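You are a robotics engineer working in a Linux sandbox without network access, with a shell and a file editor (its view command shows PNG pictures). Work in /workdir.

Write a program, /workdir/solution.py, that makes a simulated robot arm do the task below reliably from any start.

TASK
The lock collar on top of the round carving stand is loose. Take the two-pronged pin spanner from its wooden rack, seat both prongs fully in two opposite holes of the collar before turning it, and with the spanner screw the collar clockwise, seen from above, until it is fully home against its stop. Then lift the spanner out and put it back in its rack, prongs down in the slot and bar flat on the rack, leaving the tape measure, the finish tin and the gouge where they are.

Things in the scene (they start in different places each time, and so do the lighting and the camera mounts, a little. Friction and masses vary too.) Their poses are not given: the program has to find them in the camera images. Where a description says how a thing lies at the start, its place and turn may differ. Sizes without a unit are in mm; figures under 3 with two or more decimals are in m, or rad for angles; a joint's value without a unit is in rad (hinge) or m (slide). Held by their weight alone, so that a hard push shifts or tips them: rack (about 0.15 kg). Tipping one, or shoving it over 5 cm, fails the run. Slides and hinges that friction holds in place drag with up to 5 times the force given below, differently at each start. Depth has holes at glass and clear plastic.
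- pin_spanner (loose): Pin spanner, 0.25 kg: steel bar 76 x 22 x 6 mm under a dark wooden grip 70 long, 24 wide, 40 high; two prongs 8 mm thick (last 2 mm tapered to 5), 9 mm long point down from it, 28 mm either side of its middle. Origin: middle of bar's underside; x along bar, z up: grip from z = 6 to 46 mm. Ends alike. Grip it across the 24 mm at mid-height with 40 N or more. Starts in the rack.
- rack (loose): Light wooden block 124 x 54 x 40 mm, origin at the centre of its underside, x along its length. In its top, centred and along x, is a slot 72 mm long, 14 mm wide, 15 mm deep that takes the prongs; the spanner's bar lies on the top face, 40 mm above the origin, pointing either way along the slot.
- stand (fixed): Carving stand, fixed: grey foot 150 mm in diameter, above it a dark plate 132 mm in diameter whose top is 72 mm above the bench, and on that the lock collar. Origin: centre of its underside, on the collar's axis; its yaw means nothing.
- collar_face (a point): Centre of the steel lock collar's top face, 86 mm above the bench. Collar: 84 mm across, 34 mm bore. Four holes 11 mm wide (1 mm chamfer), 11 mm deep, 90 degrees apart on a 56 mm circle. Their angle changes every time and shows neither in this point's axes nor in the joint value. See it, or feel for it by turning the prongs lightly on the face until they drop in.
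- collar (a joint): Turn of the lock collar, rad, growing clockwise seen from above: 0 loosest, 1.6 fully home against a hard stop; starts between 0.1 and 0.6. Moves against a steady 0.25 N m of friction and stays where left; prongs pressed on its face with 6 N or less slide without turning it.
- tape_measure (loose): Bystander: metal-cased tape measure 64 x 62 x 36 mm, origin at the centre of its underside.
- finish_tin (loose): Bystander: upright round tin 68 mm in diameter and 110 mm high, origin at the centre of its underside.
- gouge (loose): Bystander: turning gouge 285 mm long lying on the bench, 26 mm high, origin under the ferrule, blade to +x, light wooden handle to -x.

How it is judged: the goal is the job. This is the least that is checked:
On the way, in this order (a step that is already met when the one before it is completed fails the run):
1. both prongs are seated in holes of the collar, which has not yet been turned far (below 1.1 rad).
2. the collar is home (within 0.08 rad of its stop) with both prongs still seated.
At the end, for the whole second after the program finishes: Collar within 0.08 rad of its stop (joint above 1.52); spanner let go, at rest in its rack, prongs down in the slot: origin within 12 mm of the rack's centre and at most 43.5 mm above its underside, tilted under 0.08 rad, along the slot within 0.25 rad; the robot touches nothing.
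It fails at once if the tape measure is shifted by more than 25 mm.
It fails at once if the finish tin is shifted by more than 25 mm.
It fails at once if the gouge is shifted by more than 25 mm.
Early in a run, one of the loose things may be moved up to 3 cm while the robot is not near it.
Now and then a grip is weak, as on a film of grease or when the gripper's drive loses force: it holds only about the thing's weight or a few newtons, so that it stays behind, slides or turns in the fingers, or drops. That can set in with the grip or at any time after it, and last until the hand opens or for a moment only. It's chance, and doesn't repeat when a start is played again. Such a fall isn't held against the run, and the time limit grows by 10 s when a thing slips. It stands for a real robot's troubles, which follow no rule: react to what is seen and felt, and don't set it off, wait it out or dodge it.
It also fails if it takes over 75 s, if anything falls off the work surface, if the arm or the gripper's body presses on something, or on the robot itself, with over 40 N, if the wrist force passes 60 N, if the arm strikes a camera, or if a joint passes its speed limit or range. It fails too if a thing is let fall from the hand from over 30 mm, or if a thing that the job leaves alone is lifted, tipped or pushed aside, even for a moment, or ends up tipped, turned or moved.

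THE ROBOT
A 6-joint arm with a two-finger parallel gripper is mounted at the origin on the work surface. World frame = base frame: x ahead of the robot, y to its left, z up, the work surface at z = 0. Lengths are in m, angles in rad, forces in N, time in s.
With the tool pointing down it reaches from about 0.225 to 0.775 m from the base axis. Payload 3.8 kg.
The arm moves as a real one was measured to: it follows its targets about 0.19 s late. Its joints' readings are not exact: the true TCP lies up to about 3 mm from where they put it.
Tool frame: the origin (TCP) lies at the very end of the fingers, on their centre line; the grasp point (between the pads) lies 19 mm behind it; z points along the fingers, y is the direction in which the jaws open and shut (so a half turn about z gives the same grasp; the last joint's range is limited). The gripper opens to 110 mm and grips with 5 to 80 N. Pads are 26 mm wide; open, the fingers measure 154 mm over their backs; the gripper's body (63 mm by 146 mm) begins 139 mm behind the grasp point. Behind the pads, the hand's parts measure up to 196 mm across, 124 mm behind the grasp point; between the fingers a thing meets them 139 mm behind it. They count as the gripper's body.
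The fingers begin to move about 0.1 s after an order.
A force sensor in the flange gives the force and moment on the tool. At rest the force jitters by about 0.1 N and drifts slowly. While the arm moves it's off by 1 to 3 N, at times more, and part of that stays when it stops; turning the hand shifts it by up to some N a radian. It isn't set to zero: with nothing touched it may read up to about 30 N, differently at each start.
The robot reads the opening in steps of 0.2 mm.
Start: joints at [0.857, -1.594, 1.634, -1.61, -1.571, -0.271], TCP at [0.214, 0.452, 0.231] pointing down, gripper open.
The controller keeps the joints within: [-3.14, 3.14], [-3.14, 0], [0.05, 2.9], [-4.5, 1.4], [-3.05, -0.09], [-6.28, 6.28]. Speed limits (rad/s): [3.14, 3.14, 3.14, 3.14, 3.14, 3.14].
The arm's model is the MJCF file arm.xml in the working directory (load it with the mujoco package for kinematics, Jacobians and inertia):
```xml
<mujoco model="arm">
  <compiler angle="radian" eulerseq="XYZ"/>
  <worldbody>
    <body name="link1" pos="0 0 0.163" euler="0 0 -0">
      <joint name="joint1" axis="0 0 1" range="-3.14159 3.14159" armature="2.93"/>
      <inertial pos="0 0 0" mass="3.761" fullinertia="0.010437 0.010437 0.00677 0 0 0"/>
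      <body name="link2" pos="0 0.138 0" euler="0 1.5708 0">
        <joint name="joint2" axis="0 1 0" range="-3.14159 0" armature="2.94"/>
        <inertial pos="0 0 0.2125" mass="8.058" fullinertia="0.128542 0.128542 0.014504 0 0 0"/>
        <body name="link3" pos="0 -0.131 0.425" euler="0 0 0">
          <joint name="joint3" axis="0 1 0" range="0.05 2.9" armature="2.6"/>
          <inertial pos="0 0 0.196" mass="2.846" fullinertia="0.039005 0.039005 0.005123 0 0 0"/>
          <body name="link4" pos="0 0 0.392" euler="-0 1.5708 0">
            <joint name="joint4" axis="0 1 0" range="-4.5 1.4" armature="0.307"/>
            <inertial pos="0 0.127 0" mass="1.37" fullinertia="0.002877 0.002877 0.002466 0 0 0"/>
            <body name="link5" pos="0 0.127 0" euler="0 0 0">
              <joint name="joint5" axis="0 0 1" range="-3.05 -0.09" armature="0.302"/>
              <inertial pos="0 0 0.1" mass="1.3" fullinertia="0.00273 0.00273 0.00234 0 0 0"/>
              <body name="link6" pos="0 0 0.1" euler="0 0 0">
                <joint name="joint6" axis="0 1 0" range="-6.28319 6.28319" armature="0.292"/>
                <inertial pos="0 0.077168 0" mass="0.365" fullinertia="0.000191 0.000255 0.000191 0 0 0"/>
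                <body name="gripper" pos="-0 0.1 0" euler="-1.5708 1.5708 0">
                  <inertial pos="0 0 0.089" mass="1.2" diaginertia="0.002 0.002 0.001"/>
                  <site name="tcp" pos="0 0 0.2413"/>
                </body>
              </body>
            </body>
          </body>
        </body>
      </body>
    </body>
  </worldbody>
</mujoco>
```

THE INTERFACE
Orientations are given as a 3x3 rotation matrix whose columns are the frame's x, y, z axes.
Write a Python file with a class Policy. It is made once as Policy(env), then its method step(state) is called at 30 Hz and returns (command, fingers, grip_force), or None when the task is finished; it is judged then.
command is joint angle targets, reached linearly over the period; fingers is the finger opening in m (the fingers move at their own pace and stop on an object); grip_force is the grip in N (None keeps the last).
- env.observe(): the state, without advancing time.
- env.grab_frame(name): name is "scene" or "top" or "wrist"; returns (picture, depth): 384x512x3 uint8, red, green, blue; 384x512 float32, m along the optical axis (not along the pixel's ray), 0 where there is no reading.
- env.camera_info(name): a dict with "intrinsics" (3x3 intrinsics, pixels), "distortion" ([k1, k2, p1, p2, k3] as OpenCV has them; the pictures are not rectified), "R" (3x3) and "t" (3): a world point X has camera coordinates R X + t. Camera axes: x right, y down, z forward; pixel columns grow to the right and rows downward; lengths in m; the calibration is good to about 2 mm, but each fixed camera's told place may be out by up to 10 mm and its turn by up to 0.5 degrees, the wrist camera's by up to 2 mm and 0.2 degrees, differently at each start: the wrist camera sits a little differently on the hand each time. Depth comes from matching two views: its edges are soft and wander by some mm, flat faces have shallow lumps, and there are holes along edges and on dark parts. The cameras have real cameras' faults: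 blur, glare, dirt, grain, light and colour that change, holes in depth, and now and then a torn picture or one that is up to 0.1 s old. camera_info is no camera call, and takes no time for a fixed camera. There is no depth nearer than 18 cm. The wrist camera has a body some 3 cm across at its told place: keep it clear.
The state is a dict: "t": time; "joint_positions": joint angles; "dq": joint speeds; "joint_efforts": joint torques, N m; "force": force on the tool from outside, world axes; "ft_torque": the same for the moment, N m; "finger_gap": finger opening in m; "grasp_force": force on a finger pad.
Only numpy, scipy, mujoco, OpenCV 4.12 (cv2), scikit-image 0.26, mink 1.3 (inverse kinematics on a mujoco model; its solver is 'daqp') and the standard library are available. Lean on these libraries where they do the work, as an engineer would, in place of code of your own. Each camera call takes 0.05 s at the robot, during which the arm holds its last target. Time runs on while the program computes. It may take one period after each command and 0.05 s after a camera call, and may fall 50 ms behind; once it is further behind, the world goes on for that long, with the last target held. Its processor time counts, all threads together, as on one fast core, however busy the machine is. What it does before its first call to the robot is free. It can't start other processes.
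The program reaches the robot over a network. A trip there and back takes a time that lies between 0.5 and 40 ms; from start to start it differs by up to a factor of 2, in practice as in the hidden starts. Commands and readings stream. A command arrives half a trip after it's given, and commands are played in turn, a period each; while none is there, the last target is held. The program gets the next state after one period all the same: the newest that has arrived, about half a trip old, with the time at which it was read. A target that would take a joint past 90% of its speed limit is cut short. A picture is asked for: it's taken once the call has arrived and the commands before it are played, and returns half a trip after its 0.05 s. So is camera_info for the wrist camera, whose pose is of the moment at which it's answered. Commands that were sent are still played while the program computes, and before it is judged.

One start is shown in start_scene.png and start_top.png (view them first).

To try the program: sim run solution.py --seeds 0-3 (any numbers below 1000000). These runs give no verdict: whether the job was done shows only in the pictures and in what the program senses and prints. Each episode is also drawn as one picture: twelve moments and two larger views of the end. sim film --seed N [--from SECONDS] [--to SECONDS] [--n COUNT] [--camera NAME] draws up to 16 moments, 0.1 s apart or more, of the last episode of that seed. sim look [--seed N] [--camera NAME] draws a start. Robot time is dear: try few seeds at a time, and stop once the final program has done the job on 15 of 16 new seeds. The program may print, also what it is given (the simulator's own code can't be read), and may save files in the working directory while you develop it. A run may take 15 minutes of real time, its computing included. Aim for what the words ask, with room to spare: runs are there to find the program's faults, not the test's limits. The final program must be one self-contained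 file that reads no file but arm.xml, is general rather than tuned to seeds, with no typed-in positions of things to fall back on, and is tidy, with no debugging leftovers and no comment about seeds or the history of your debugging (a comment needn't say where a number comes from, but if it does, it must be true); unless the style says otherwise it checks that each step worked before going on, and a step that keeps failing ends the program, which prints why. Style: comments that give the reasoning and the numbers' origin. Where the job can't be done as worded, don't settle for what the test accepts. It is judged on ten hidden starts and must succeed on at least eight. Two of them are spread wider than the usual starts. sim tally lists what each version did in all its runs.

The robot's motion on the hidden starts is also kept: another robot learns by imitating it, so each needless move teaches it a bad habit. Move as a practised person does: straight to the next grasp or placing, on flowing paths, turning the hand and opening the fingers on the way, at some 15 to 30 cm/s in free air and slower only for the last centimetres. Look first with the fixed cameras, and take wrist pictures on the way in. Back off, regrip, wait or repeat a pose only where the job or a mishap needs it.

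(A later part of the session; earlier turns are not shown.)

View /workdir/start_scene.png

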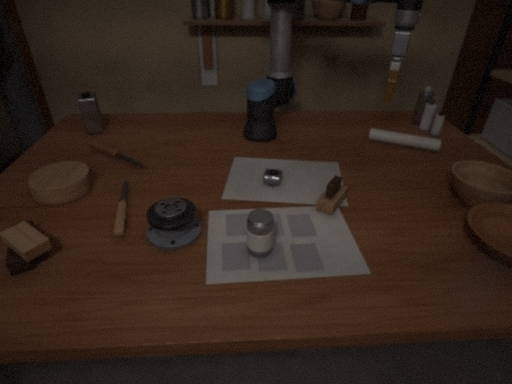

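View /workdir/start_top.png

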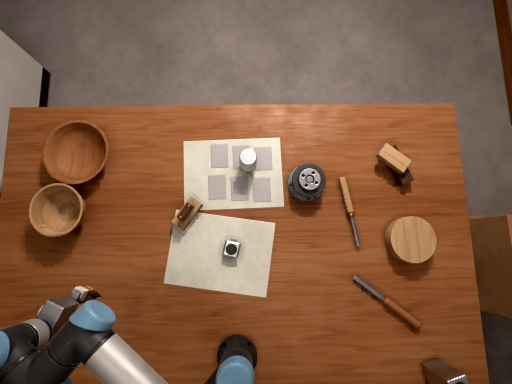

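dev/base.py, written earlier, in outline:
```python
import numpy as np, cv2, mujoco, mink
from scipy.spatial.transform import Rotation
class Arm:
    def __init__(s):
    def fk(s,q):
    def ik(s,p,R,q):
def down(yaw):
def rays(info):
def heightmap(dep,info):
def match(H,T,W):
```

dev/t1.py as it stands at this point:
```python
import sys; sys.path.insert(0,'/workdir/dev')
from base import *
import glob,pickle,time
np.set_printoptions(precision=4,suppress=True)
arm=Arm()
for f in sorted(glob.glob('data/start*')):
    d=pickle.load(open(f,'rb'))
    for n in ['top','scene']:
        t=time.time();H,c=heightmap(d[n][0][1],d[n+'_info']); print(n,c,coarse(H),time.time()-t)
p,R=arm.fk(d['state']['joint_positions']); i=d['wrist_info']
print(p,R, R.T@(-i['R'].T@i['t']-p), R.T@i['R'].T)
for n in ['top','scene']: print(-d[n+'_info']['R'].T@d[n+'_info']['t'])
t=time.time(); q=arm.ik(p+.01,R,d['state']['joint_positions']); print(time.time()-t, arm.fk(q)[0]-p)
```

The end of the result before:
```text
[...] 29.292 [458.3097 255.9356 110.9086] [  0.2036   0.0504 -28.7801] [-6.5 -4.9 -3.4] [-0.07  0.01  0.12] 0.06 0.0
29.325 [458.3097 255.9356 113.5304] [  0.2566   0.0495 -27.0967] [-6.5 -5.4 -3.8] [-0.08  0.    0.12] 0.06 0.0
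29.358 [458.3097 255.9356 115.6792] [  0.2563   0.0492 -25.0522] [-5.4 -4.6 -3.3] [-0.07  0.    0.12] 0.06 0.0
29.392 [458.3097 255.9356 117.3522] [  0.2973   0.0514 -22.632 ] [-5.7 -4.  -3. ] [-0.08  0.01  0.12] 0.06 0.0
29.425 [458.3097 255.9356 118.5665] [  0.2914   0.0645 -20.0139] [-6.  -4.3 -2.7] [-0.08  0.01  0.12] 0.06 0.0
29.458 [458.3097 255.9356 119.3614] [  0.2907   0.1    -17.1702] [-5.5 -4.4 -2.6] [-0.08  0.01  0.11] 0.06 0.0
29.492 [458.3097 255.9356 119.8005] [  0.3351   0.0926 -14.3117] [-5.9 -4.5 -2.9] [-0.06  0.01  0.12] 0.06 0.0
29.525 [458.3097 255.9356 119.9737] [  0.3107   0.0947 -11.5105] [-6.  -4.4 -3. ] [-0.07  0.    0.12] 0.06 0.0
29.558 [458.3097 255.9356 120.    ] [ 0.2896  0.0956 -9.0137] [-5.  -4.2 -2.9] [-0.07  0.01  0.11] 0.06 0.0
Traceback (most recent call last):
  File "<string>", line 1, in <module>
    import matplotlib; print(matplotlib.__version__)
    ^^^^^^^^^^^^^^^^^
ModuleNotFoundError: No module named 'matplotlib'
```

```bash
cd /workdir; cat > dev/v4.py <<'E'
import sys; sys.path.insert(0,'/workdir/dev')
from base import *
import glob,pickle
np.set_printoptions(precision=4,suppress=True,linewidth=200)
log,pics=pickle.load(open(sorted(glob.glob('data/ex_*'))[-1],'rb'))
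arm=Arm(); T=[]
def rect(im,info,c,z,yaw,n=400,px=.0004):
    g=(np.arange(n)-(n-1)/2)*px; U,V=np.meshgrid(g,g)
    P=np.stack([c[0]+U*np.cos(yaw)-V*np.sin(yaw),c[1]+U*np.sin(yaw)+V*np.cos(yaw),U*0+z],-1)
    uv=cv2.projectPoints(P.reshape(-1,3),cv2.Rodrigues(info['R'])[0],info['t'],info['intrinsics'],info['distortion'])[0].reshape(n,n,2).astype(np.float32)
    return cv2.remap(im,uv,None,cv2.INTER_CUBIC)
for tag,(im,dep),info,st,t0 in pics:
    P=((rays(info)*dep[...,None])-info['t'])@info['R']; z=P[...,2][dep>0]; p,R=arm.fk(st['joint_positions'])
    top=p[2]+.039
    print(tag,p,[ (round(float(np.median(z[abs(z-h)<.005])-h)*1000,2),round(float(np.std(z[abs(z-h)<.005]))*1000,2)) if (abs(z-h)<.005).sum()>300 else None for h in (0,.04,.072,.086,top)])
    yaw=np.arctan2(R[1,0],R[0,0])
    if tag[0] in 'ch' and tag!='held': T.append(rect(im,info,[.56,-.066],.086,yaw))
    if tag[0] in 'rg': T.append(rect(im,info,p,.086,yaw))
    if tag in('held','h16'): T.append(rect(im,info,p,top,yaw))
T=[np.clip(t[...,::-1]*1.5,0,255).astype(np.uint8) for t in T]
cv2.imwrite('pics/a.png',np.vstack([np.hstack(T[i:i+4]) for i in range(0,12,4)]))
E
python dev/v4.py
```

View /workdir/pics/a.png

```text
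c20 [ 0.56  -0.066  0.2  ] [(-2.15, 1.35), (-1.9, 2.01), (-2.63, 2.18), (-3.0, 1.4), (0.24, 2.94)]
c14 [ 0.56   -0.066   0.1401] [(-2.01, 1.3), (-2.04, 1.99), (-2.73, 1.9), (-2.81, 1.17), (-0.09, 2.87)]
r20 [0.46  0.258 0.2  ] [(-2.39, 1.07), (-2.88, 1.41), None, (-3.0, 0.83), (0.01, 2.82)]
r15 [0.46  0.258 0.15 ] [(-2.4, 0.97), (-2.87, 1.37), None, (-2.84, 0.84), (0.16, 2.75)]
r11 [0.46  0.258 0.11 ] [(-2.37, 0.92), (-2.82, 1.33), None, (-2.77, 0.83), (0.01, 2.82)]
r047 [0.4583 0.2559 0.047 ] [(-2.16, 0.84), (-2.64, 1.3), (0.55, 2.89), (-2.6, 1.37), (-2.58, 1.36)]
grasp [0.4583 0.2558 0.047 ] [(-2.13, 0.85), (-2.75, 1.3), None, (-2.62, 1.4), (-2.58, 1.4)]
held [0.4582 0.2559 0.1597] [(-2.28, 0.97), (-2.98, 0.99), None, None, (-2.62, 1.38)]
h_off [ 0.5147 -0.0124  0.1598] [(-1.9, 1.28), (0.2, 2.88), (-2.87, 2.07), (-2.96, 1.69), (-2.66, 1.42)]
h16 [ 0.5598 -0.0659  0.1598] [(-2.14, 1.37), (0.06, 2.94), (-2.76, 1.67), (-2.08, 2.72), (-2.67, 1.43)]
h125 [ 0.5598 -0.066   0.1248] [(-2.04, 1.34), (0.1, 2.83), (-2.71, 1.69), (-2.49, 2.33), (-2.61, 1.42)]
```

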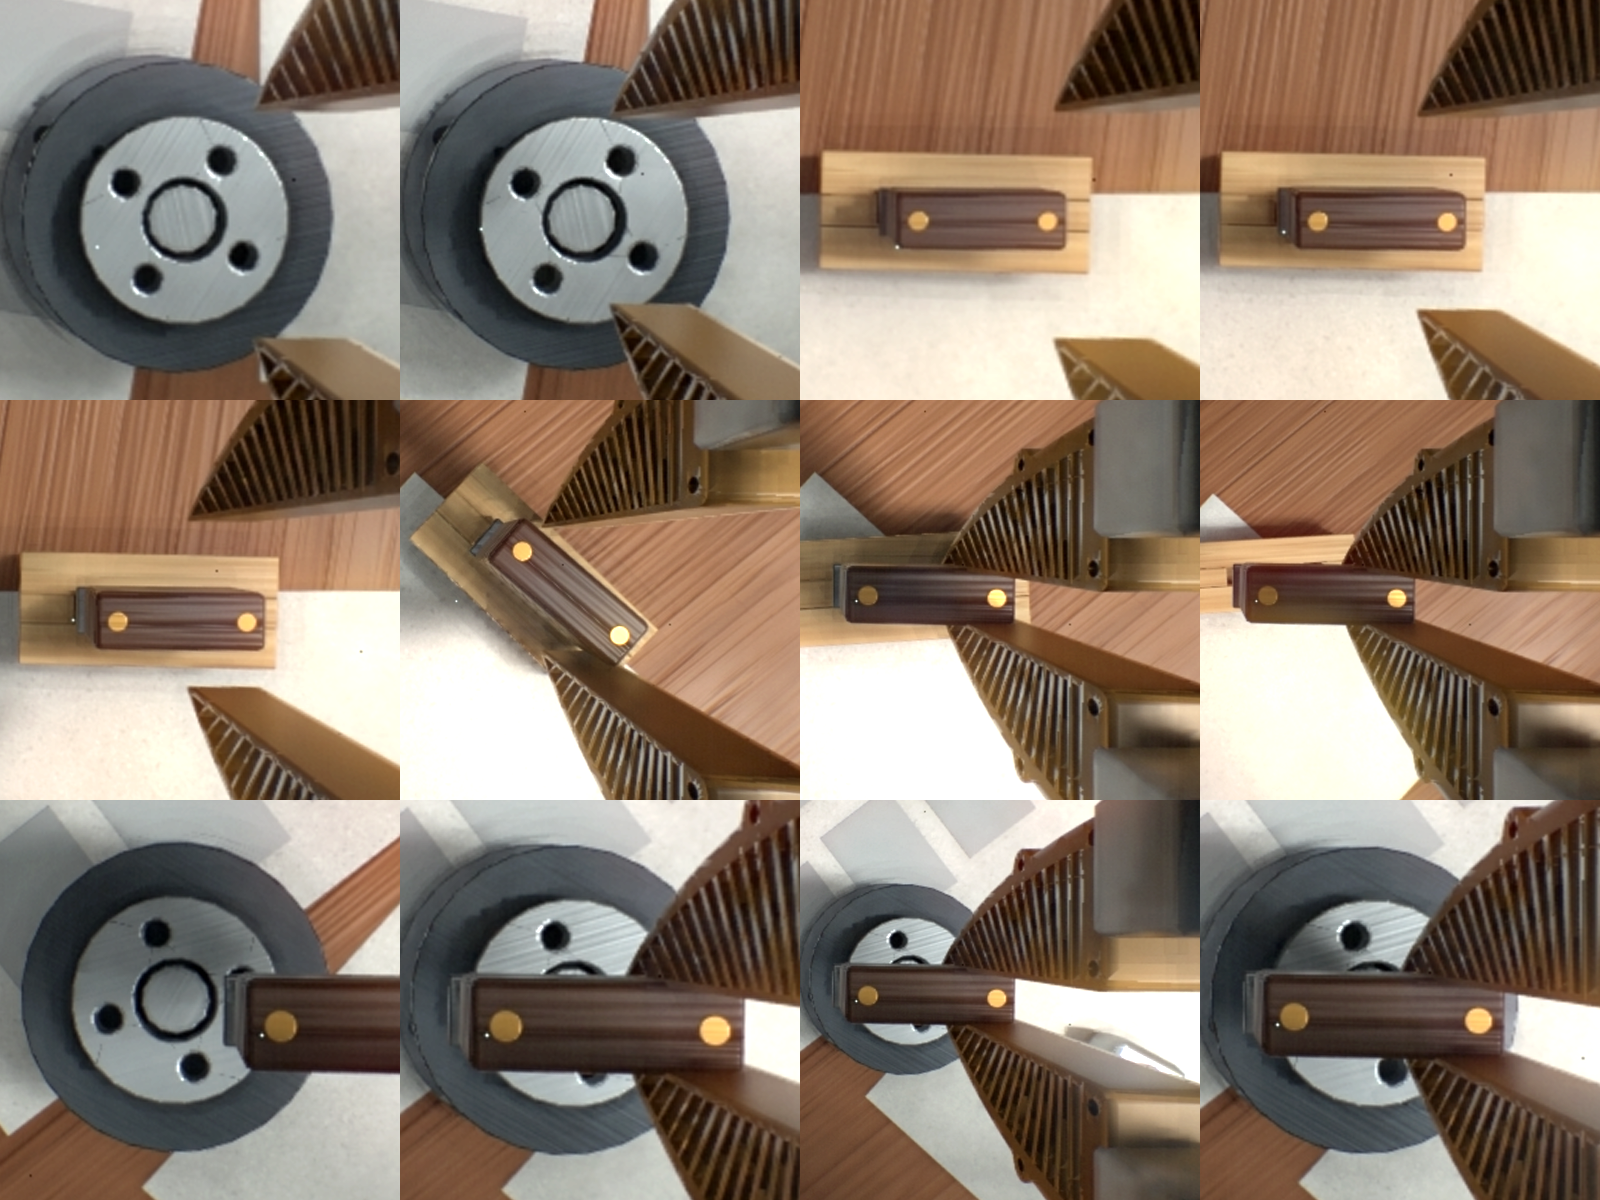

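```bash
cd /workdir; cat > solution.py <<'E'
"""Screw the carving stand's lock collar home with the pin spanner, then rack the spanner."""
import os
from collections import deque

import cv2
import mink
import mujoco
import numpy as np
from numpy.lib.stride_tricks import sliding_window_view
from scipy import ndimage

cv2.setNumThreads(1)  # all threads are charged as one core, so more only add overhead

DT = 1 / 30
X, Y, Z, YAW, PITCH = range(5)  # a hand pose: the jaws' axis always stays level
UP = np.array([0, 0, 1.0, 0, 0])

# Sizes from the task description (m).
RACK_TOP, RACK_SIZE = 0.040, (0.124, 0.054)
GRIP_TOP, GRIP_SIZE = 0.046, (0.070, 0.024)
PRONG = 0.009
PLATE_TOP, PLATE_RADIUS = 0.072, 0.066
FACE, COLLAR_RADIUS, BORE_RADIUS, HOLE_CIRCLE = 0.086, 0.042, 0.017, 0.028
HOLE_RADIUS = 0.0058
RIVET_X, RIVET_RADIUS = 0.026, 0.004
TCP_ABOVE_BAR = 0.007

CRUISE = 0.16
SPEED, TURN_RATE = 0.26, 1.4
OPEN, GRIP_FORCE = 0.058, 80.0


class Mishap(Exception):
    pass


class Failure(Exception):
    pass


def wrap(angle, period):
    return (angle + period / 2) % period - period / 2


def about_z(angle):
    c, s = np.cos(angle), np.sin(angle)
    return np.array([[c, -s, 0], [s, c, 0], [0, 0, 1]])


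def about_y(angle):
    c, s = np.cos(angle), np.sin(angle)
    return np.array([[c, 0, s], [0, 1, 0], [-s, 0, c]])


FLIP = np.diag([1.0, -1.0, -1.0])


def hand_axes(yaw, pitch):
    return about_z(yaw) @ FLIP @ about_y(pitch)


class Arm:
    def __init__(self):
        self.config = mink.Configuration(mujoco.MjModel.from_xml_path("arm.xml"))
        self.task = mink.FrameTask("tcp", "site", position_cost=1.0, orientation_cost=1.0)

    def forward(self, q):
        self.config.update(q)
        tcp = self.config.get_transform_frame_to_world("tcp", "site")
        return tcp.translation().copy(), tcp.rotation().as_matrix()

    def inverse(self, pose, q, rounds=2):
        self.config.update(q)
        turn = mink.SO3.from_matrix(hand_axes(pose[YAW], pose[PITCH]))
        self.task.set_target(mink.SE3.from_rotation_and_translation(turn, pose[:3]))
        for _ in range(rounds):
            self.config.integrate_inplace(mink.solve_ik(self.config, [self.task], 1.0, "daqp", 1e-6), 1.0)
        return self.config.q


class Motion:
    def __init__(self, pose):
        self.pose = pose
        self.steps = np.zeros((0, 5))

    @property
    def goal(self):
        return self.pose + self.steps.sum(axis=0)

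    @property
    def time_left(self):
        return len(self.steps) * DT

    @staticmethod
    def profile(change, speed=SPEED):
        flat = max(np.linalg.norm(change[:3]) / speed, np.abs(change[3:]).max() / TURN_RATE)
        ramp = min(0.55, 0.25 + 1.2 * flat)
        shares = np.convolve(np.ones(max(1, int(np.ceil(flat / DT)))), np.hanning(round(ramp / DT) + 2)[1:-1])
        return shares / shares.sum()

    def add(self, change, delay=0.0, speed=SPEED):
        shares = self.profile(change, speed)
        start = max(0, round(delay / DT))
        end = start + len(shares)
        self.steps = np.pad(self.steps, ((0, max(0, end - len(self.steps))), (0, 0)))
        self.steps[start:end] += np.outer(shares, change)

    def time_to_cover(self, rise, part):
        return DT * np.searchsorted(np.cumsum(self.profile(rise * UP)) * abs(rise), part)

    def steer(self, goal, delay=0.0, speed=SPEED):
        self.add(goal - self.goal, delay, speed)

    def halt(self):
        self.steps = self.steps[:0]

    def advance(self):
        self.pose = self.pose + self.steps[:1].sum(axis=0)
        self.steps = self.steps[1:]


class Lens:
    def __init__(self, info):
        self.matrix, self.distortion = info["intrinsics"], info["distortion"]
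        pixels = np.dstack(np.meshgrid(np.arange(512.0), np.arange(384.0)))
        flat = cv2.undistortPoints(pixels.reshape(-1, 1, 2), self.matrix, self.distortion)
        self.rays = np.dstack([flat.reshape(384, 512, 2), np.ones((384, 512))])


class View:
    def __init__(self, lens, picture, depth, position, axes):
        self.lens, self.picture, self.depth = lens, picture, depth
        self.position, self.axes = position, axes
        self.clear = np.ones(depth.shape, np.uint8)

    def placed(self, position, axes):
        return View(self.lens, self.picture, self.depth, position, axes)

    def points(self, stride=1):
        depth = self.depth[::stride, ::stride]
        seen = depth > 0
        return (self.lens.rays[::stride, ::stride][seen] * depth[seen, None]) @ self.axes.T + self.position

    def pixels(self, points):
        return cv2.projectPoints((points - self.position) @ self.axes, np.zeros(3), np.zeros(3),
                                 self.lens.matrix, self.lens.distortion)[0].reshape(-1, 2)

    def hide(self, corners):
        hull = cv2.convexHull(np.round(self.pixels(corners)).astype(np.int32))
        cv2.fillConvexPoly(self.clear, hull, 0)

    def bench_height(self):
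        z = self.points(6)[:, 2]
        z = z[np.abs(z) < 0.035]
        if len(z) < 50:
            return 0.0
        return np.median(z[np.abs(z - np.median(z)) < 0.006])


class Patch:
    def __init__(self, view, centre, axes, reach, pixel):
        self.centre, self.axes, self.pixel = centre, axes, pixel
        self.mid = int(reach / pixel)
        size = 2 * self.mid + 1
        to_camera = view.axes.T @ np.column_stack(
            [axes[:, 0] * pixel, axes[:, 1] * pixel,
             centre - view.position - self.mid * pixel * (axes[:, 0] + axes[:, 1])])
        maps = cv2.initUndistortRectifyMap(view.lens.matrix, view.lens.distortion, np.linalg.inv(to_camera),
                                           np.eye(3), (size, size), cv2.CV_32FC1)
        self.picture = cv2.remap(view.picture, *maps, cv2.INTER_LINEAR)
        self.clear = cv2.remap(view.clear, *maps, cv2.INTER_NEAREST)
        depth = cv2.remap(view.depth, *maps, cv2.INTER_NEAREST)
        i = np.arange(size, dtype=np.float32)
        plane_depth = to_camera[2, 0] * i + to_camera[2, 1] * i[:, None] + to_camera[2, 2]
        height = (1 - depth / plane_depth) * ((view.position - centre) @ axes[:, 2])
        self.height = np.where((depth > 0) & (self.clear > 0), height, np.nan)

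    def place(self, u, v):
        return self.centre + self.axes @ [u, v, 0]

    def evidence(self, below, above):
        return ((self.height > -below) & (self.height < above)).astype(np.float32) - (self.height <= -below)

    def slopes(self, channel):
        level = cv2.GaussianBlur(np.log(channel.astype(np.float32) + 8), (0, 0), 1.0)
        gx, gy = (cv2.Sobel(level, -1, *d) / (8000 * self.pixel) for d in ((1, 0), (0, 1)))
        weight = cv2.erode(self.clear, np.ones((5, 5), np.uint8)) / (np.hypot(gx, gy) + np.float32(0.15))
        return gx * weight, gy * weight

    def ring(self, radius):
        n = int(radius / self.pixel) + 3
        v, u = np.mgrid[-n:n + 1, -n:n + 1].astype(np.float32)
        r = np.hypot(u, v) + 1e-6
        band = np.exp(-0.5 * (r - radius / self.pixel) ** 2).astype(np.float32)
        band /= band.sum()
        return band, band * u / r, band * v / r

    def circle_score(self, slopes, radius):
        _, kx, ky = self.ring(radius)
        return correlate(slopes[0], kx) + correlate(slopes[1], ky)

    def circle_seen(self, radius, u, v):
        a = np.linspace(0, 2 * np.pi, 36, endpoint=False)
        return self.at(self.clear.astype(np.float32), u + radius * np.cos(a), v + radius * np.sin(a)).mean()

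    def at(self, image, u, v):
        u, v = np.broadcast_arrays(u, v)
        return ndimage.map_coordinates(image, [v / self.pixel + self.mid, u / self.pixel + self.mid], order=1)


def correlate(image, kernel):
    n = len(kernel) // 2
    padded = cv2.copyMakeBorder(image, n, n, n, n, cv2.BORDER_CONSTANT, value=0)
    return cv2.matchTemplate(padded, kernel, cv2.TM_CCORR)


def maximise(score, spans, counts):
    best, spans = np.zeros(3), np.array(spans, float)
    for _ in range(3):
        grid = np.meshgrid(*(b + np.linspace(-s, s, n) for b, s, n in zip(best, spans, counts)), indexing="ij")
        values = score(*grid)
        best = np.array([g.flat[values.argmax()] for g in grid])
        spans, counts = 2 * spans / (np.array(counts) - 1), (7, 7, 7)
    return best, values.max()


def plateau(scores, tolerance):
    return ndimage.center_of_mass(np.maximum(scores - (scores.max() - tolerance), 0))


def fit_rectangle(patch, evidence, size, shift, turns):
    box = tuple(2 * round((s / patch.pixel - 1) / 2) + 1 for s in size)
    n, m = int(shift / patch.pixel), patch.mid
    scores = []
    for turn in turns:
        turned = cv2.warpAffine(evidence, cv2.getRotationMatrix2D((m, m), np.degrees(turn), 1), evidence.shape)
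        scores.append(cv2.blur(turned, box, borderType=cv2.BORDER_CONSTANT)[m - n:m + n + 1, m - n:m + n + 1])
    scores = np.array(scores)
    k, row, col = plateau(scores, 0.006)
    turn = np.interp(k, np.arange(len(turns)), turns)
    u, v, _ = about_z(turn) @ [col - n, row - n, 0] * patch.pixel
    return u, v, turn, scores.max()


def find_rivets(view, centre, axes, shift, turn):
    patch = Patch(view, centre, axes, RIVET_X + 0.008 + shift, 0.0005)
    bright = -patch.circle_score(patch.slopes(patch.picture[..., 0]), RIVET_RADIUS)

    def pair(u, v, a):
        du, dv = RIVET_X * np.cos(a), RIVET_X * np.sin(a)
        return patch.at(bright, u + du, v + dv), patch.at(bright, u - du, v - dv)

    n = 2 * int(shift / 0.001) + 1
    (u, v, a), _ = maximise(lambda *p: sum(pair(*p)), (shift, shift, turn), (n, n, 7))
    return patch.place(u, v), a, min(pair(np.array([u]), np.array([v]), a))[0]


def find_upright_spanner(view, place, yaw, shift, turn):
    top = np.array([0, 0, GRIP_TOP])
    patch = Patch(view, place + top, about_z(yaw), shift + 0.045, 0.0015)
    u, v, a, filled = fit_rectangle(patch, patch.evidence(0.008, 0.008), GRIP_SIZE, shift,
                                    np.arange(-turn, turn + 0.01, 0.05))
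    if filled < 0.4:
        return None
    centre, yaw = patch.place(u, v), yaw + a
    fine, a, contrast = find_rivets(view, centre, about_z(yaw), 0.005, 0.1)
    if contrast > 0.25:
        centre, yaw = fine, yaw + a
    elif filled < 0.7:
        return None
    return centre - top, yaw


def find_rack(view, place, yaw, shift, turn):
    patch = Patch(view, place, about_z(yaw), shift + 0.07, 0.0012)
    evidence = patch.evidence(0.018, 0.008)
    u, v, a, filled = fit_rectangle(patch, evidence, RACK_SIZE, shift, np.arange(-turn, turn + 0.01, 0.025))
    return (patch.place(u, v), yaw + a, filled)


def find_collar(view, centre, shift, slack=0.003):
    lower = np.array([0, 0, FACE - PLATE_TOP])
    patch = Patch(view, centre - lower, np.eye(3), PLATE_RADIUS + shift, 0.0015)
    r = round(PLATE_RADIUS / patch.pixel)
    disc = (np.hypot(*np.mgrid[-r:r + 1, -r:r + 1]) <= r).astype(np.float32)
    scores = cv2.matchTemplate(patch.evidence(0.025, 0.025), disc / disc.sum(), cv2.TM_CCORR)
    row, col = (np.array(plateau(scores, 0.004)) + r - patch.mid) * patch.pixel

    patch = Patch(view, patch.place(col, row) + lower, np.eye(3), COLLAR_RADIUS + slack + 0.003, 0.0006)
    slopes = patch.slopes(patch.picture[..., 1])
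    rims = 2 * -patch.circle_score(slopes, COLLAR_RADIUS) + patch.circle_score(slopes, BORE_RADIUS)
    hole = patch.circle_score(slopes, HOLE_RADIUS)

    def holes(u, v, a):
        return [(u + HOLE_CIRCLE * np.cos(a + k * np.pi / 2), v + HOLE_CIRCLE * np.sin(a + k * np.pi / 2))
                for k in range(4)]

    def hole_score(u, v, a):
        return sum(patch.at(hole, *h) for h in holes(u, v, a))

    (u, v, a), _ = maximise(lambda u, v, a: patch.at(rims, u, v) + hole_score(u, v, a),
                            (slack, slack, np.pi / 4), (7, 7, 33))
    seen = sum(patch.circle_seen(HOLE_RADIUS, *h) for h in holes(u, v, a))
    contrast = hole_score(np.array([u]), np.array([v]), a)[0] / max(seen, 0.5)
    return patch.place(u, v), a, seen, contrast, scores.max()


class Survey:
    CELL, CORNER, SHAPE = 0.004, np.array([-0.1, -0.9]), (260, 450)
    HALF, SLACK = 22, 6

    def __init__(self, view):
        points = view.points()
        cells = np.floor((points[:, :2] - self.CORNER) / self.CELL).astype(int)
        keep = np.all((cells >= 0) & (cells < self.SHAPE), axis=1) & (points[:, 2] > -0.05)
        points, cells = points[keep], cells[keep]
        plane = np.zeros(3)
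        terms = np.column_stack([points[:, :2], np.ones(len(points))])
        for tolerance in (0.04, 0.015, 0.008):
            near = np.flatnonzero(np.abs(points[:, 2] - terms @ plane) < tolerance)[::7]
            plane = np.linalg.lstsq(terms[near], points[near, 2], rcond=None)[0]
        self.plane = plane
        self.map = np.full(self.SHAPE, -1.0, np.float32)
        np.maximum.at(self.map, tuple(cells.T), (points[:, 2] - terms @ plane).astype(np.float32))

    def candidates(self):
        margin = self.HALF + self.SLACK
        for level in (0.025, 0.06):
            raised = cv2.morphologyEx((self.map > level).astype(np.uint8), cv2.MORPH_CLOSE, np.ones((3, 3)))
            _, _, stats, centres = cv2.connectedComponentsWithStats(raised)
            for area, (j, i) in zip(stats[1:, cv2.CC_STAT_AREA], centres[1:].round().astype(int)):
                distance = np.linalg.norm(self.CORNER + self.CELL * np.array([i, j]))
                inside = margin <= i < self.SHAPE[0] - margin and margin <= j < self.SHAPE[1] - margin
                if 30 < area < 2500 and 0.2 < distance < 0.82 and inside:
                    yield i, j, self.map[i - margin:i + margin + 1, j - margin:j + margin + 1]

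    @classmethod
    def shapes(cls):
        x, y = np.mgrid[-cls.HALF:cls.HALF + 1, -cls.HALF:cls.HALF + 1] * cls.CELL
        r = np.hypot(x, y)
        heights = [np.select([r < COLLAR_RADIUS, r < PLATE_RADIUS], [FACE, PLATE_TOP])]
        masks = [r < PLATE_RADIUS + 0.02]
        yaws = np.arange(24) * np.pi / 24
        for yaw in yaws:
            u, v = 2 * abs(x * np.cos(yaw) + y * np.sin(yaw)), 2 * abs(y * np.cos(yaw) - x * np.sin(yaw))
            heights.append(np.select([(u < s[0]) & (v < s[1]) for s in (GRIP_SIZE, RACK_SIZE)],
                                     [RACK_TOP + GRIP_TOP, RACK_TOP]))
            masks.append((u < RACK_SIZE[0] + 0.03) & (v < RACK_SIZE[1] + 0.03))
        heights = [cv2.GaussianBlur(h, (0, 0), 1.2).ravel() for h in heights]
        return np.array(heights, np.float32).T, np.array([m.ravel() for m in masks], np.float32).T, yaws

    def locate(self, shapes):
        heights, masks, yaws = shapes
        stand, rack, side = [], [], 2 * self.HALF + 1
        for i, j, crop in self.candidates():
            windows = sliding_window_view(crop, (side, side)).reshape(-1, side * side)
            seen = (windows > -0.5).astype(np.float32)
            h = np.clip(windows, 0, 0.15)
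            count = seen @ masks
            error = (h * h) @ masks - 2 * h @ (masks * heights) + seen @ (masks * heights ** 2)
            error = np.where(count > 0.4 * masks.sum(axis=0), np.sqrt(np.abs(error) / (count + 1)), 1)
            for found, part in ((stand, error[:, :1]), (rack, error[:, 1:])):
                w, k = np.unravel_index(part.argmin(), part.shape)
                cell = np.array(divmod(w, 2 * self.SLACK + 1)) + [i, j] - self.SLACK + 0.5
                found.append((part.min(), *(self.CORNER + self.CELL * cell), yaws[k]))
        return min(stand, default=(1,) * 4), min(rack, default=(1,) * 4)


def box(xs, ys, zs):
    return np.array(np.meshgrid(xs, ys, zs)).reshape(3, -1).T


def find_in_hand(view):
    """view is placed in the tool frame."""
    points = view.points(2)
    points = points[(np.abs(points[:, Y]) < 0.008) & (np.abs(points[:, X]) < 0.06) & (points[:, Z] < 0.015)]
    if len(points) < 60:
        return None
    leans = np.arange(-0.7, 0.71, 0.05)
    levels = np.outer(points[:, X], -np.sin(leans)) + np.outer(points[:, Z], np.cos(leans))
    on_face = np.abs(levels - np.median(levels, axis=0)) < 0.0015
    face = points[on_face[:, on_face.sum(axis=0).argmax()]]
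    slope, level = np.polyfit(face[:, X], face[:, Z], 1)
    lean, middle = np.arctan(slope), np.percentile(face[:, X], [2, 98]).mean()
    axes = about_y(-lean) @ FLIP
    top, _, contrast = find_rivets(view, np.array([middle, 0, level + slope * middle]), axes, 0.009, 0.03)
    return top, lean, contrast


class Policy:
    def __init__(self, env):
        self.env, self.arm, self.shapes = env, Arm(), Survey.shapes()
        self.state = env.observe()
        self.q = self.state["joint_positions"]
        position, axes = self.arm.forward(self.q)
        self.motion = Motion(np.array([*position, np.arctan2(axes[1, 0], axes[0, 0]), 0.0]))
        self.history = deque(maxlen=12)
        self.fingers = self.state["finger_gap"]
        self.holding = self.home = False
        self.drag = []
        self.script = self.job()

    def step(self, state):
        self.note(state)
        try:
            return next(self.script, None)
        except Failure as failure:
            print(f"Giving up: {failure}")
            return None

    def note(self, state):
        self.state = state
        if not self.history or state["t"] > self.history[-1]["t"]:
            self.history.append(state)

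    def say(self, *text):
        print(f"{self.state['t']:5.1f} s:", *text)

    # ---------------------------------------------------------------- moving
    def tick(self):
        self.motion.advance()
        self.q = self.arm.inverse(self.motion.pose, self.q)
        yield self.q, self.fingers, GRIP_FORCE
        if self.holding and self.state["finger_gap"] < 0.012:
            raise Mishap("the spanner left the fingers")

    def until(self, done):
        while not done():
            yield from self.tick()

    def pause(self, seconds):
        for _ in range(round(seconds / DT)):
            yield from self.tick()

    def actual(self):
        position, axes = self.arm.forward(self.state["joint_positions"])
        yaw = self.motion.pose[YAW]
        yaw += wrap(np.arctan2(axes[0, 1], -axes[1, 1]) - yaw, 2 * np.pi)
        return np.array([*position, yaw, np.arctan2(-axes[2, 0], -axes[2, 2]) * -1])

    def wrench(self, count=1):
        return np.mean([[*s["force"], s["ft_torque"][2]] for s in list(self.history)[-count:]], axis=0)

    def travel(self, goal):
        """Arc to the cruising height above goal."""
        motion = self.motion
        over = goal.copy()
        over[Z] = max(CRUISE, goal[Z] + 0.035)
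        motion.steer(over, delay=self.lift_delay)
        self.lift_delay = 0.0

    def approach(self, aim, look, gate, tolerance):
        motion = self.motion

        def above(height):
            pose = aim()
            pose[Z] = height
            return pose

        yield from self.until(lambda: motion.time_left < 0.6)
        look(True)
        motion.steer(above(motion.goal[Z]))
        drop = aim()[Z] - motion.goal[Z]
        motion.add(drop * UP, delay=motion.time_left - motion.time_to_cover(drop, -drop - gate) + 0.05)
        yield from self.until(lambda: motion.pose[Z] < aim()[Z] + gate or not motion.time_left)
        for attempt in range(5):
            before = aim()
            seen = look(attempt > 0)
            change = aim() - before
            self.say("change", seen, change.round(4))
            if seen and np.linalg.norm(change[:3]) + HOLE_CIRCLE * abs(change[YAW]) < tolerance:
                motion.steer(aim())
                return True
            motion.halt()
            motion.steer(above(aim()[Z] + gate + 0.012))
            yield from self.until(lambda: not motion.time_left)
            yield from self.pause(0.2)
        return False

    # ---------------------------------------------------------------- looking
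    def survey(self):
        info = self.env.camera_info("wrist")
        position, axes = self.arm.forward(self.state["joint_positions"])
        self.lens = Lens(info)
        self.mount = axes.T @ (-info["R"].T @ info["t"] - position), axes.T @ info["R"].T
        for name in ("top", "top", "scene", "scene"):
            info = self.env.camera_info(name)
            view = View(Lens(info), *self.env.grab_frame(name), -info["R"].T @ info["t"], info["R"].T)
            self.bench = Survey(view)
            stand, rack = self.bench.locate(self.shapes)
            self.say(name, np.round(stand, 4), np.round(rack, 4))
            if stand[0] < 0.018 and rack[0] < 0.015:
                break
        else:
            raise Failure("the fixed cameras do not show both the stand and the racked spanner")
        self.rack, self.rack_yaw = np.array([*rack[1:3], RACK_TOP]), rack[3]
        self.collar = np.array([*stand[1:3], FACE])
        view.position[Z] -= self.bench.plane @ [*self.collar[:2], 1]
        r = find_collar(view, self.collar, 0.012, 0.005)
        self.say("top collar", r)
        self.collar, self.holes = r[:2]
        self.holes_weight = 0.0

    def wrist_view(self):
        picture, depth = self.env.grab_frame("wrist")
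        self.note(self.env.observe())
        in_tool = View(self.lens, picture, depth, *self.mount)
        times = [s["t"] for s in self.history]
        joints = np.array([s["joint_positions"] for s in self.history])
        options = []
        for age in (0.0, 0.033, 0.067, 0.1):
            q = np.array([np.interp(times[-1] - 0.05 - age, times, j) for j in joints.T])
            position, axes = self.arm.forward(q)
            view = in_tool.placed(position + axes @ in_tool.position, axes @ in_tool.axes)
            level = view.bench_height()
            options.append((abs(level) + 0.03 * age, age, level, view))
            if abs(level) < 0.004:
                break
        _, age, view.level, view = min(options, key=lambda o: o[0])
        view.level = min(options, key=lambda o: o[0])[2]
        self.say("view age", age, "level", round(view.level, 4))
        view.position[Z] -= view.level
        half = self.state["finger_gap"] / 2
        for side in (-1, 1):
            in_tool.hide(np.vstack([box([-0.014, 0.014], side * (half + np.array([0, 0.004])), [0.002]),
                                    box([-0.016, 0.016], side * (half + np.array([0, 0.028])), [-0.05]),
                                    box([-0.018, 0.018], side * (half + np.array([0, 0.045])), [-0.13])]))
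        view.clear = in_tool.clear
        return view, in_tool

    def look_with_spanner(self):
        view, in_tool = self.wrist_view()
        found = find_in_hand(in_tool)
        self.say("in hand", found)
        if found and found[2] > 0.25:
            top, lean, _ = found
            if self.grip_seen is None:
                self.grip_seen = top, lean
                self.offset = top + [0, 0, GRIP_TOP]
                self.lean = 0.0
                self.slipped = 0.0
            else:
                self.slipped = np.linalg.norm(top - self.grip_seen[0]) + 0.03 * abs(lean - self.grip_seen[1])
                if self.slipped > 0.002:
                    self.say("SLIPPED", self.slipped)
                    self.lean = lean - self.grip_seen[1]
                    self.offset = top + about_y(-self.lean) @ [0, 0, GRIP_TOP]
        axes = about_y(-self.lean) @ FLIP
        in_tool.hide(self.offset + box([-0.039, 0.039], [-0.013, 0.013], [0, GRIP_TOP]) @ axes.T)
        return view

    # ---------------------------------------------------------------- the job
    def hand_for(self, place, yaw):
        return np.array([*(place - hand_axes(yaw, self.lean) @ self.offset), yaw, self.lean])

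    def job(self):
        self.survey()
        self.lift_delay = 0.0
        self.rest = self.rack.copy(), self.rack_yaw
        for _ in range(5):
            try:
                yield from self.pick()
                if not self.home:
                    yield from self.seat()
                    yield from self.tighten()
                yield from self.put_back()
                return
            except Mishap as mishap:
                self.say("MISHAP", mishap)
                self.holding = False
                self.motion.halt()
                self.fingers = OPEN
                yield from self.pause(0.4)
                self.wrist_view()
                self.motion.add((0.2 - self.motion.pose[Z]) * UP)
                yield from self.pause(1.0)
                self.wrist_view()
                self.env.grab_frame("top")
        raise Failure("the spanner keeps slipping")

    def pick(self):
        motion = self.motion
        place, yaw = self.rest
        self.rest = place, motion.pose[YAW] + wrap(yaw - motion.pose[YAW], np.pi)

        def aim():
            place, yaw = self.rest
            return np.array([*place[:2], place[Z] + TCP_ABOVE_BAR, yaw, 0.0])

        def look(wide):
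            view, _ = self.wrist_view()
            found = find_upright_spanner(view, *self.rest, *((0.06, 0.5) if wide else (0.03, 0.2)))
            self.say("spanner", found)
            if found:
                self.rest = found
                if found[0][Z] == RACK_TOP and not wide:
                    r = find_rack(view, *found, 0.008, 0.1)
                    self.say("rack", r)
                    self.rack, self.rack_yaw = r[:2]
            return bool(found)

        self.fingers = OPEN
        self.travel(aim())
        if not (yield from self.approach(aim, look, 0.065, 0.012)):
            raise Failure("the wrist camera does not show the spanner")
        yield from self.until(lambda: not motion.time_left)
        yield from self.close()

    def close(self):
        while self.fingers > 0:
            self.fingers = max(0.0, self.fingers - 0.006)
            yield from self.tick()
        for _ in range(15):
            if self.state["grasp_force"] > 0.8 * GRIP_FORCE:
                break
            yield from self.tick()
        self.say("closed", self.state["finger_gap"], self.state["grasp_force"])
        self.holding = True
        self.grip_seen = None
        view = self.look_with_spanner()
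        if self.grip_seen is None:
            raise Mishap("no spanner seen in hand")
        # calibrate the camera's height
        error = self.actual()[Z] - self.offset[Z] - self.rest[0][Z]
        self.say("z error", error, view.level)
        self.mount[0][Z] += error
        self.offset[Z] += error
        self.grip_seen[0][Z] += error

    def lift(self, goal):
        motion = self.motion
        rise = CRUISE - motion.goal[Z]
        motion.add(rise * UP)
        self.lift_delay = motion.time_to_cover(rise, 0.033)
        self.travel(goal)
        yield from self.until(lambda: motion.pose[Z] > CRUISE - 0.004)
        self.look_with_spanner()

    def seat(self):
        motion = self.motion
        wanted = motion.pose[YAW] + 0.62
        self.holes = wanted + wrap(self.holes - wanted, np.pi / 2)

        def aim():
            return self.hand_for(self.collar, self.holes) + (PRONG + 0.002) * UP

        def look(wide):
            view = self.look_with_spanner()
            centre, angle, seen, contrast, filled = r = find_collar(view, self.collar, 0.04 if wide else 0.02)
            self.say("collar", r)
            if filled < 0.1:
                return False
            self.collar = centre
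            if seen < 0.5 or contrast < 0.25:
                return False
            self.holes_weight += seen ** 2
            self.holes += wrap(angle - self.holes, np.pi / 2) * seen ** 2 / self.holes_weight
            return True

        yield from self.lift(aim())
        if not (yield from self.approach(aim, look, 0.022, 0.005)):
            raise Failure("the wrist camera does not show the collar's holes")
        gap = yield from self.press(self.hand_for(self.collar, self.holes)[Z])
        self.say("seat gap", gap)
        if gap > 0.003:
            raise Failure("not seated")
        self.rest = self.collar, self.holes

    def comply(self, load):
        side = np.linalg.norm(load[:2])
        self.motion.pose[:2] += 0.0004 * DT * load[:2] * max(0, 1 - 1.5 / max(side, 1e-6))

    def press(self, level):
        motion = self.motion
        self.zero = self.wrench(5)
        while True:
            load = self.wrench() - self.zero
            height = self.actual()[Z] - level
            if load[Z] > 6 or height < -0.005:
                break
            if height > PRONG + 0.003:
                self.zero += 0.25 * load * (np.linalg.norm(load[:3]) < 3)
            if motion.time_left < 0.15:
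                motion.pose[Z] -= DT * (0.014 if motion.pose[Z] - level > 0.0005 else 0.005)
            self.comply(load)
            yield from self.tick()
        motion.halt()
        motion.pose[Z] = self.actual()[Z] - 0.0004
        return height

    def tighten(self):
        motion = self.motion
        start = self.actual()[YAW]
        pivot = np.array([self.offset[X], 0, 0])
        rate = 0.0

        def turn(rate):
            load = self.wrench() - self.zero
            before = about_z(motion.pose[YAW]) @ pivot
            motion.pose[YAW] -= rate * DT
            motion.pose[:3] += before - about_z(motion.pose[YAW]) @ pivot
            motion.pose[Z] += 0.00008 * DT * (load[Z] - 6)
            self.comply(load)
            yield from self.tick()

        while True:
            turned = start - self.actual()[YAW]
            torque = (self.wrench(2) - self.zero)[3]
            if 0.4 < turned < 0.9:
                self.drag.append(torque)
            drag = np.median(self.drag) if len(self.drag) > 4 else 1.25
            if torque > drag + 0.3:
                break
            if turned > 1.95:
                raise Failure("no stop")
            wanted = 0.9 if start - motion.pose[YAW] < 0.95 else 0.4
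            rate += np.clip(wanted - rate, -0.08, 0.15)
            yield from turn(rate)
        self.say("stop", turned, drag, torque)
        for _ in range(4):
            yield from turn(0.0)
        self.say("held", (self.wrench(2) - self.zero)[3])
        self.home = True
        while (self.wrench() - self.zero)[3] > 0.3:
            yield from turn(-0.35)
        self.rest = self.collar, motion.pose[YAW]

    def put_back(self):
        motion = self.motion
        self.rack_yaw = motion.pose[YAW] + wrap(self.rack_yaw - motion.pose[YAW], np.pi)

        def aim():
            return self.hand_for(self.rack, self.rack_yaw) + (PRONG + 0.002) * UP

        def look(wide):
            view = self.look_with_spanner()
            place, yaw, filled = r = find_rack(view, self.rack, self.rack_yaw, *((0.04, 0.3) if wide else (0.02, 0.1)))
            self.say("rack", r, "was", self.rack, self.rack_yaw)
            return True

        yield from self.lift(aim())
        yield from self.approach(aim, look, 0.04, 0.005)
        gap = yield from self.press(self.hand_for(self.rack, self.rack_yaw)[Z])
        self.say("rack gap", gap)
        self.holding = False
        self.fingers = OPEN
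        yield from self.until(lambda: self.state["finger_gap"] > 0.035)
        motion.add(0.075 * UP)
        yield from self.until(lambda: not motion.time_left)
        yield from self.pause(0.1)
        view, _ = self.wrist_view()
        self.say("end", find_upright_spanner(view, self.rack, self.rack_yaw, 0.02, 0.3), find_rack(view, self.rack, self.rack_yaw, 0.02, 0.1))
E
cat > dev/rec.py <<'E'
import numpy as np, pickle, time, os, traceback
np.set_printoptions(precision=4,suppress=True,linewidth=200,legacy='1.25')
os.chdir('/workdir')
S={'__name__':'sol'}; exec(compile(open('/workdir/solution.py').read(),'solution.py','exec'),S)
class Env:
    def __init__(s,e): s.e=e; s.pics=[]; s.infos={}; s.owner=None
    def observe(s): return s.e.observe()
    def camera_info(s,n):
        r=s.e.camera_info(n); s.infos.setdefault(n,r); return r
    def grab_frame(s,n):
        r=s.e.grab_frame(n); st=s.e.observe(); o=s.owner
        s.pics.append(dict(name=n,im=r[0],dep=r[1],st=st,hist=list(o.history),mount=[m.copy() for m in o.mount] if hasattr(o,'mount') else None)); return r
class Policy:
    def __init__(s,env):
        s.env=Env(env); s.p=S['Policy'](s.env); s.env.owner=s.p; s.log=[]; s.name=None
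    def save(s):
        pickle.dump(dict(log=s.log,pics=s.env.pics,infos=s.env.infos),open(f'/workdir/data/{s.name}.pkl','wb'))
    def step(s,st):
        if s.name is None: s.name='run_%d_%03d'%(time.time()%1e6,abs(st['force'][0])*1e4%1000); print('LOG',s.name)
        try: r=s.p.step(st)
        except Exception: print(traceback.format_exc()); r=None
        s.log.append((st,r,s.p.motion.pose.copy()))
        if r is None: s.save()
        elif np.linalg.norm(st['force']-s.log[0][0]['force'])>48 or st['t']>74.5: s.save()
        return r
E
cat > dev/t2.py <<'E'
import sys; sys.path.insert(0,'/workdir')
from solution import *
import glob,pickle,time
np.set_printoptions(precision=4,suppress=True,linewidth=200,legacy='1.25')
arm=Arm(); sh=Survey.shapes()
for f in sorted(glob.glob('data/start*')):
    d=pickle.load(open(f,'rb'))
    for n in ['top','scene']:
        info=d[n+'_info']; t0=time.time(); L=Lens(info); t1=time.time()
        v=View(L,*d[n][0],-info['R'].T@info['t'],info['R'].T); b=Survey(v); s,r=b.locate(sh); t2=time.time()
        v.position[2]-=b.plane@[*s[1:3],1]
        print(n,np.array(s),np.array(r),find_collar(v,np.array([*s[1:3],FACE]),.012,.005),np.diff([t0,t1,t2,time.time()]))
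log,pics=pickle.load(open(sorted(glob.glob('data/ex_*'))[-1],'rb'))
T=[]
for tag,(im,dep),info,st,t0 in pics:
    L=Lens(info); v=View(L,im,dep,-info['R'].T@info['t'],info['R'].T); p,R=arm.fk(st['joint_positions']) if 0 else arm.forward(st['joint_positions'])
    it=v.placed(R.T@(v.position-p),R.T@v.axes); v.position[2]-=v.bench_height()
    half=st['finger_gap']/2
    for side in (-1, 1):
            it.hide(np.vstack([box([-0.014, 0.014], side * (half + np.array([0, 0.004])), [0.002]),
                                    box([-0.016, 0.016], side * (half + np.array([0, 0.028])), [-0.05]),
                                    box([-0.018, 0.018], side * (half + np.array([0, 0.045])), [-0.13])]))
    v.clear=it.clear
    t=time.time()
    if tag[0] in 'gh':
        r=find_in_hand(it); print(tag,'hand',r,time.time()-t); t=time.time()
        it.hide(r[0]+[0,0,.046]+ box([-0.039, 0.039], [-0.013, 0.013], [0, GRIP_TOP]) @ FLIP)
    if tag[0] in 'ch' and tag!='held': print(tag,find_collar(v,np.array([.56,-.066,FACE]),.04),time.time()-t)
    if tag[0]=='r':
        r=find_upright_spanner(v,np.array([.46,.258,.04]),-3.27,.06,.5); print(tag,r,time.time()-t);t=time.time(); print('  ',find_rack(v,*r,.008,.1),time.time()-t)
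    o=im[...,::-1].copy(); o[v.clear==0,1]+=50; T.append(o)
cv2.imwrite('pics/a.png',np.vstack([np.hstack(T[0:2]),np.hstack(T[8:10])]))
E
OMP_NUM_THREADS=1 python dev/t2.py
```

View /workdir/pics/a.png

```text
top [ 0.0079  0.558  -0.066   0.    ] [0.0091 0.458  0.258  3.0107] (array([ 0.5554, -0.0653,  0.086 ]), 0.41451569734865323, 4.0, 0.46014488, 0.9193681) [0.0394 0.103  0.0311]
scene [ 0.0142  0.574  -0.082   0.    ] [0.0115 0.478  0.238  3.0107] (array([ 0.5751, -0.0814,  0.086 ]), 0.4199698512611356, 4.0, 0.2436355, 0.89320385) [0.0315 0.096  0.0216]
top [0.0077 0.574  0.13   0.    ] [ 0.007   0.674  -0.102   2.4871] (array([0.5735, 0.1285, 0.086 ]), 0.04363323129985829, 4.0, 0.55058205, 0.87279904) [0.0521 0.0934 0.0209]
scene [0.0135 0.558  0.138  0.    ] [ 0.0122  0.658  -0.098   2.4871] (array([0.5609, 0.1355, 0.086 ]), 0.04363323129985829, 4.0, 0.23276462, 0.88958365) [0.0211 0.0849 0.0207]
top [0.0088 0.582  0.242  0.    ] [ 0.0086  0.662  -0.122   0.2618] (array([0.5811, 0.2424, 0.086 ]), 0.3763366199612773, 4.0, 0.3694327, 0.8912292) [0.0226 0.0964 0.0198]
scene [0.0136 0.574  0.238  0.    ] [ 0.0138  0.65   -0.122   0.2618] (array([0.5785, 0.2381, 0.086 ]), 0.3981532356112064, 4.0, 0.277254, 0.9501399) [0.0216 0.085  0.0215]
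top [ 0.0071  0.442  -0.15    0.    ] [0.007 0.41  0.178 2.618] (array([ 0.4424, -0.151 ,  0.086 ]), 0.47996554429844074, 4.0, 0.55456024, 0.84334373) [0.022  0.1071 0.0217]
scene [ 0.013  0.442 -0.146  0.   ] [0.0098 0.41   0.182  2.618 ] (array([ 0.4601, -0.1395,  0.086 ]), -0.19634954084936201, 4.0, 0.10573031, 0.90488726) [0.0222 0.1273 0.0352]
top [ 0.0083  0.434  -0.222   0.    ] [0.0081 0.478  0.202  2.4871] (array([ 0.4334, -0.2225,  0.086 ]), 0.2781618495365962, 4.0, 0.5184706, 0.896495) [0.0374 0.1341 0.0211]
scene [ 0.0164  0.438  -0.23    0.    ] [0.0112 0.482  0.194  2.4871] (array([ 0.4418, -0.2292,  0.086 ]), 0.3272492347489368, 4.0, 0.10519133, 0.92167187) [0.0226 0.1031 0.0204]
top [0.01  0.554 0.278 0.   ] [ 0.0068  0.61   -0.074   2.7489] (array([0.5559, 0.279 , 0.086 ]), -0.779944009484966, 4.0, 0.56932175, 0.8663814) [0.0221 0.0983 0.0211]
scene [0.0142 0.55   0.27   0.    ] [ 0.0094  0.602  -0.078   2.618 ] (array([0.5501, 0.2713, 0.086 ]), 0.8126689329598596, 4.0, 0.26509342, 0.88711536) [0.0237 0.0905 0.0209]
top [0.0074 0.55   0.166  0.    ] [ 0.0067  0.574  -0.178   2.8798] (array([0.5498, 0.1606, 0.086 ]), 0.7199483164476609, 4.0, 0.5341694, 0.7702814) [0.0228 0.0966 0.0216]
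scene [0.0136 0.558  0.162  0.    ] [ 0.0097  0.582  -0.178   2.8798] (array([0.5628, 0.1599, 0.086 ]), 0.7526732399225545, 4.0, 0.19982192, 0.9032417) [0.0236 0.0862 0.0227]
top [ 0.0073  0.586  -0.206   0.    ] [0.0071 0.514  0.09   0.5236] (array([ 0.583 , -0.2038,  0.086 ]), -0.4526947747360292, 4.0, 0.5500019, 0.82030606) [0.0414 0.1843 0.0232]
scene [ 0.0145  0.578  -0.198   0.    ] [0.0103 0.51   0.098  0.5236] (array([ 0.5799, -0.1951,  0.086 ]), -0.5508695451607103, 4.0, 0.1491507, 0.85782456) [0.0232 0.0906 0.0215]
c20 (array([ 0.5644, -0.0747,  0.086 ]), 0.43087815908610017, 4.0, 0.7470557, 0.85716635) 0.02485942840576172
c14 (array([ 0.5644, -0.0749,  0.086 ]), 0.43087815908610017, 4.0, 0.7541929, 0.7643574) 0.0236666202545166
r20 (array([0.4652, 0.2485, 0.04  ]), -3.2625925925925925) 0.015115737915039062
   (array([0.4683, 0.2485, 0.04  ]), -3.2590755524357875, 0.48996764) 0.003651142120361328
r15 (array([0.4653, 0.2482, 0.04  ]), -3.27) 0.013183355331420898
   (array([0.468 , 0.2485, 0.04  ]), -3.2621252211700296, 0.45976266) 0.0038590431213378906
r11 (array([0.4653, 0.2482, 0.04  ]), -3.27) 0.013582706451416016
   (array([0.4682, 0.2481, 0.04  ]), -3.2604911215543337, 0.4373247) 0.004809856414794922
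r047 (array([0.4669, 0.2494, 0.04  ]), -3.2904438607226543) 0.014068365097045898
   (array([0.4701, 0.2474, 0.04  ]), -3.2524241877496167, 0.36540714) 0.003989696502685547
grasp hand (array([-0.0262,  0.001 , -0.0365]), -0.005535617922524248, 0.6563004) 0.008829593658447266
held hand (array([-0.026 ,  0.001 , -0.0365]), -0.005802755106971623, 0.5199357) 0.009246587753295898
h_off hand (array([-0.0264,  0.001 , -0.0364]), -0.006137475231547776, 0.64543504) 0.008862733840942383
h_off (array([ 0.5661, -0.0734,  0.086 ]), 0.41996985126113556, 3.2092195, 0.69923085, 0.68372554) 0.02393174171447754
h16 hand (array([-0.0263,  0.001 , -0.0364]), -0.006555981956082074, 0.65939987) 0.009325027465820312
h16 (array([ 0.5653, -0.0748,  0.086 ]), 0.4417864669110647, 1.2425146, 0.6340681, 0.29767978) 0.025690078735351562
h125 hand (array([-0.0263,  0.001 , -0.0364]), -0.005515975662343587, 0.667984) 0.009976387023925781
h125 (array([ 0.5652, -0.0744,  0.086 ]), 0.43087815908610017, 1.4159082, 0.7113644, 0.33190718) 0.024668216705322266
```

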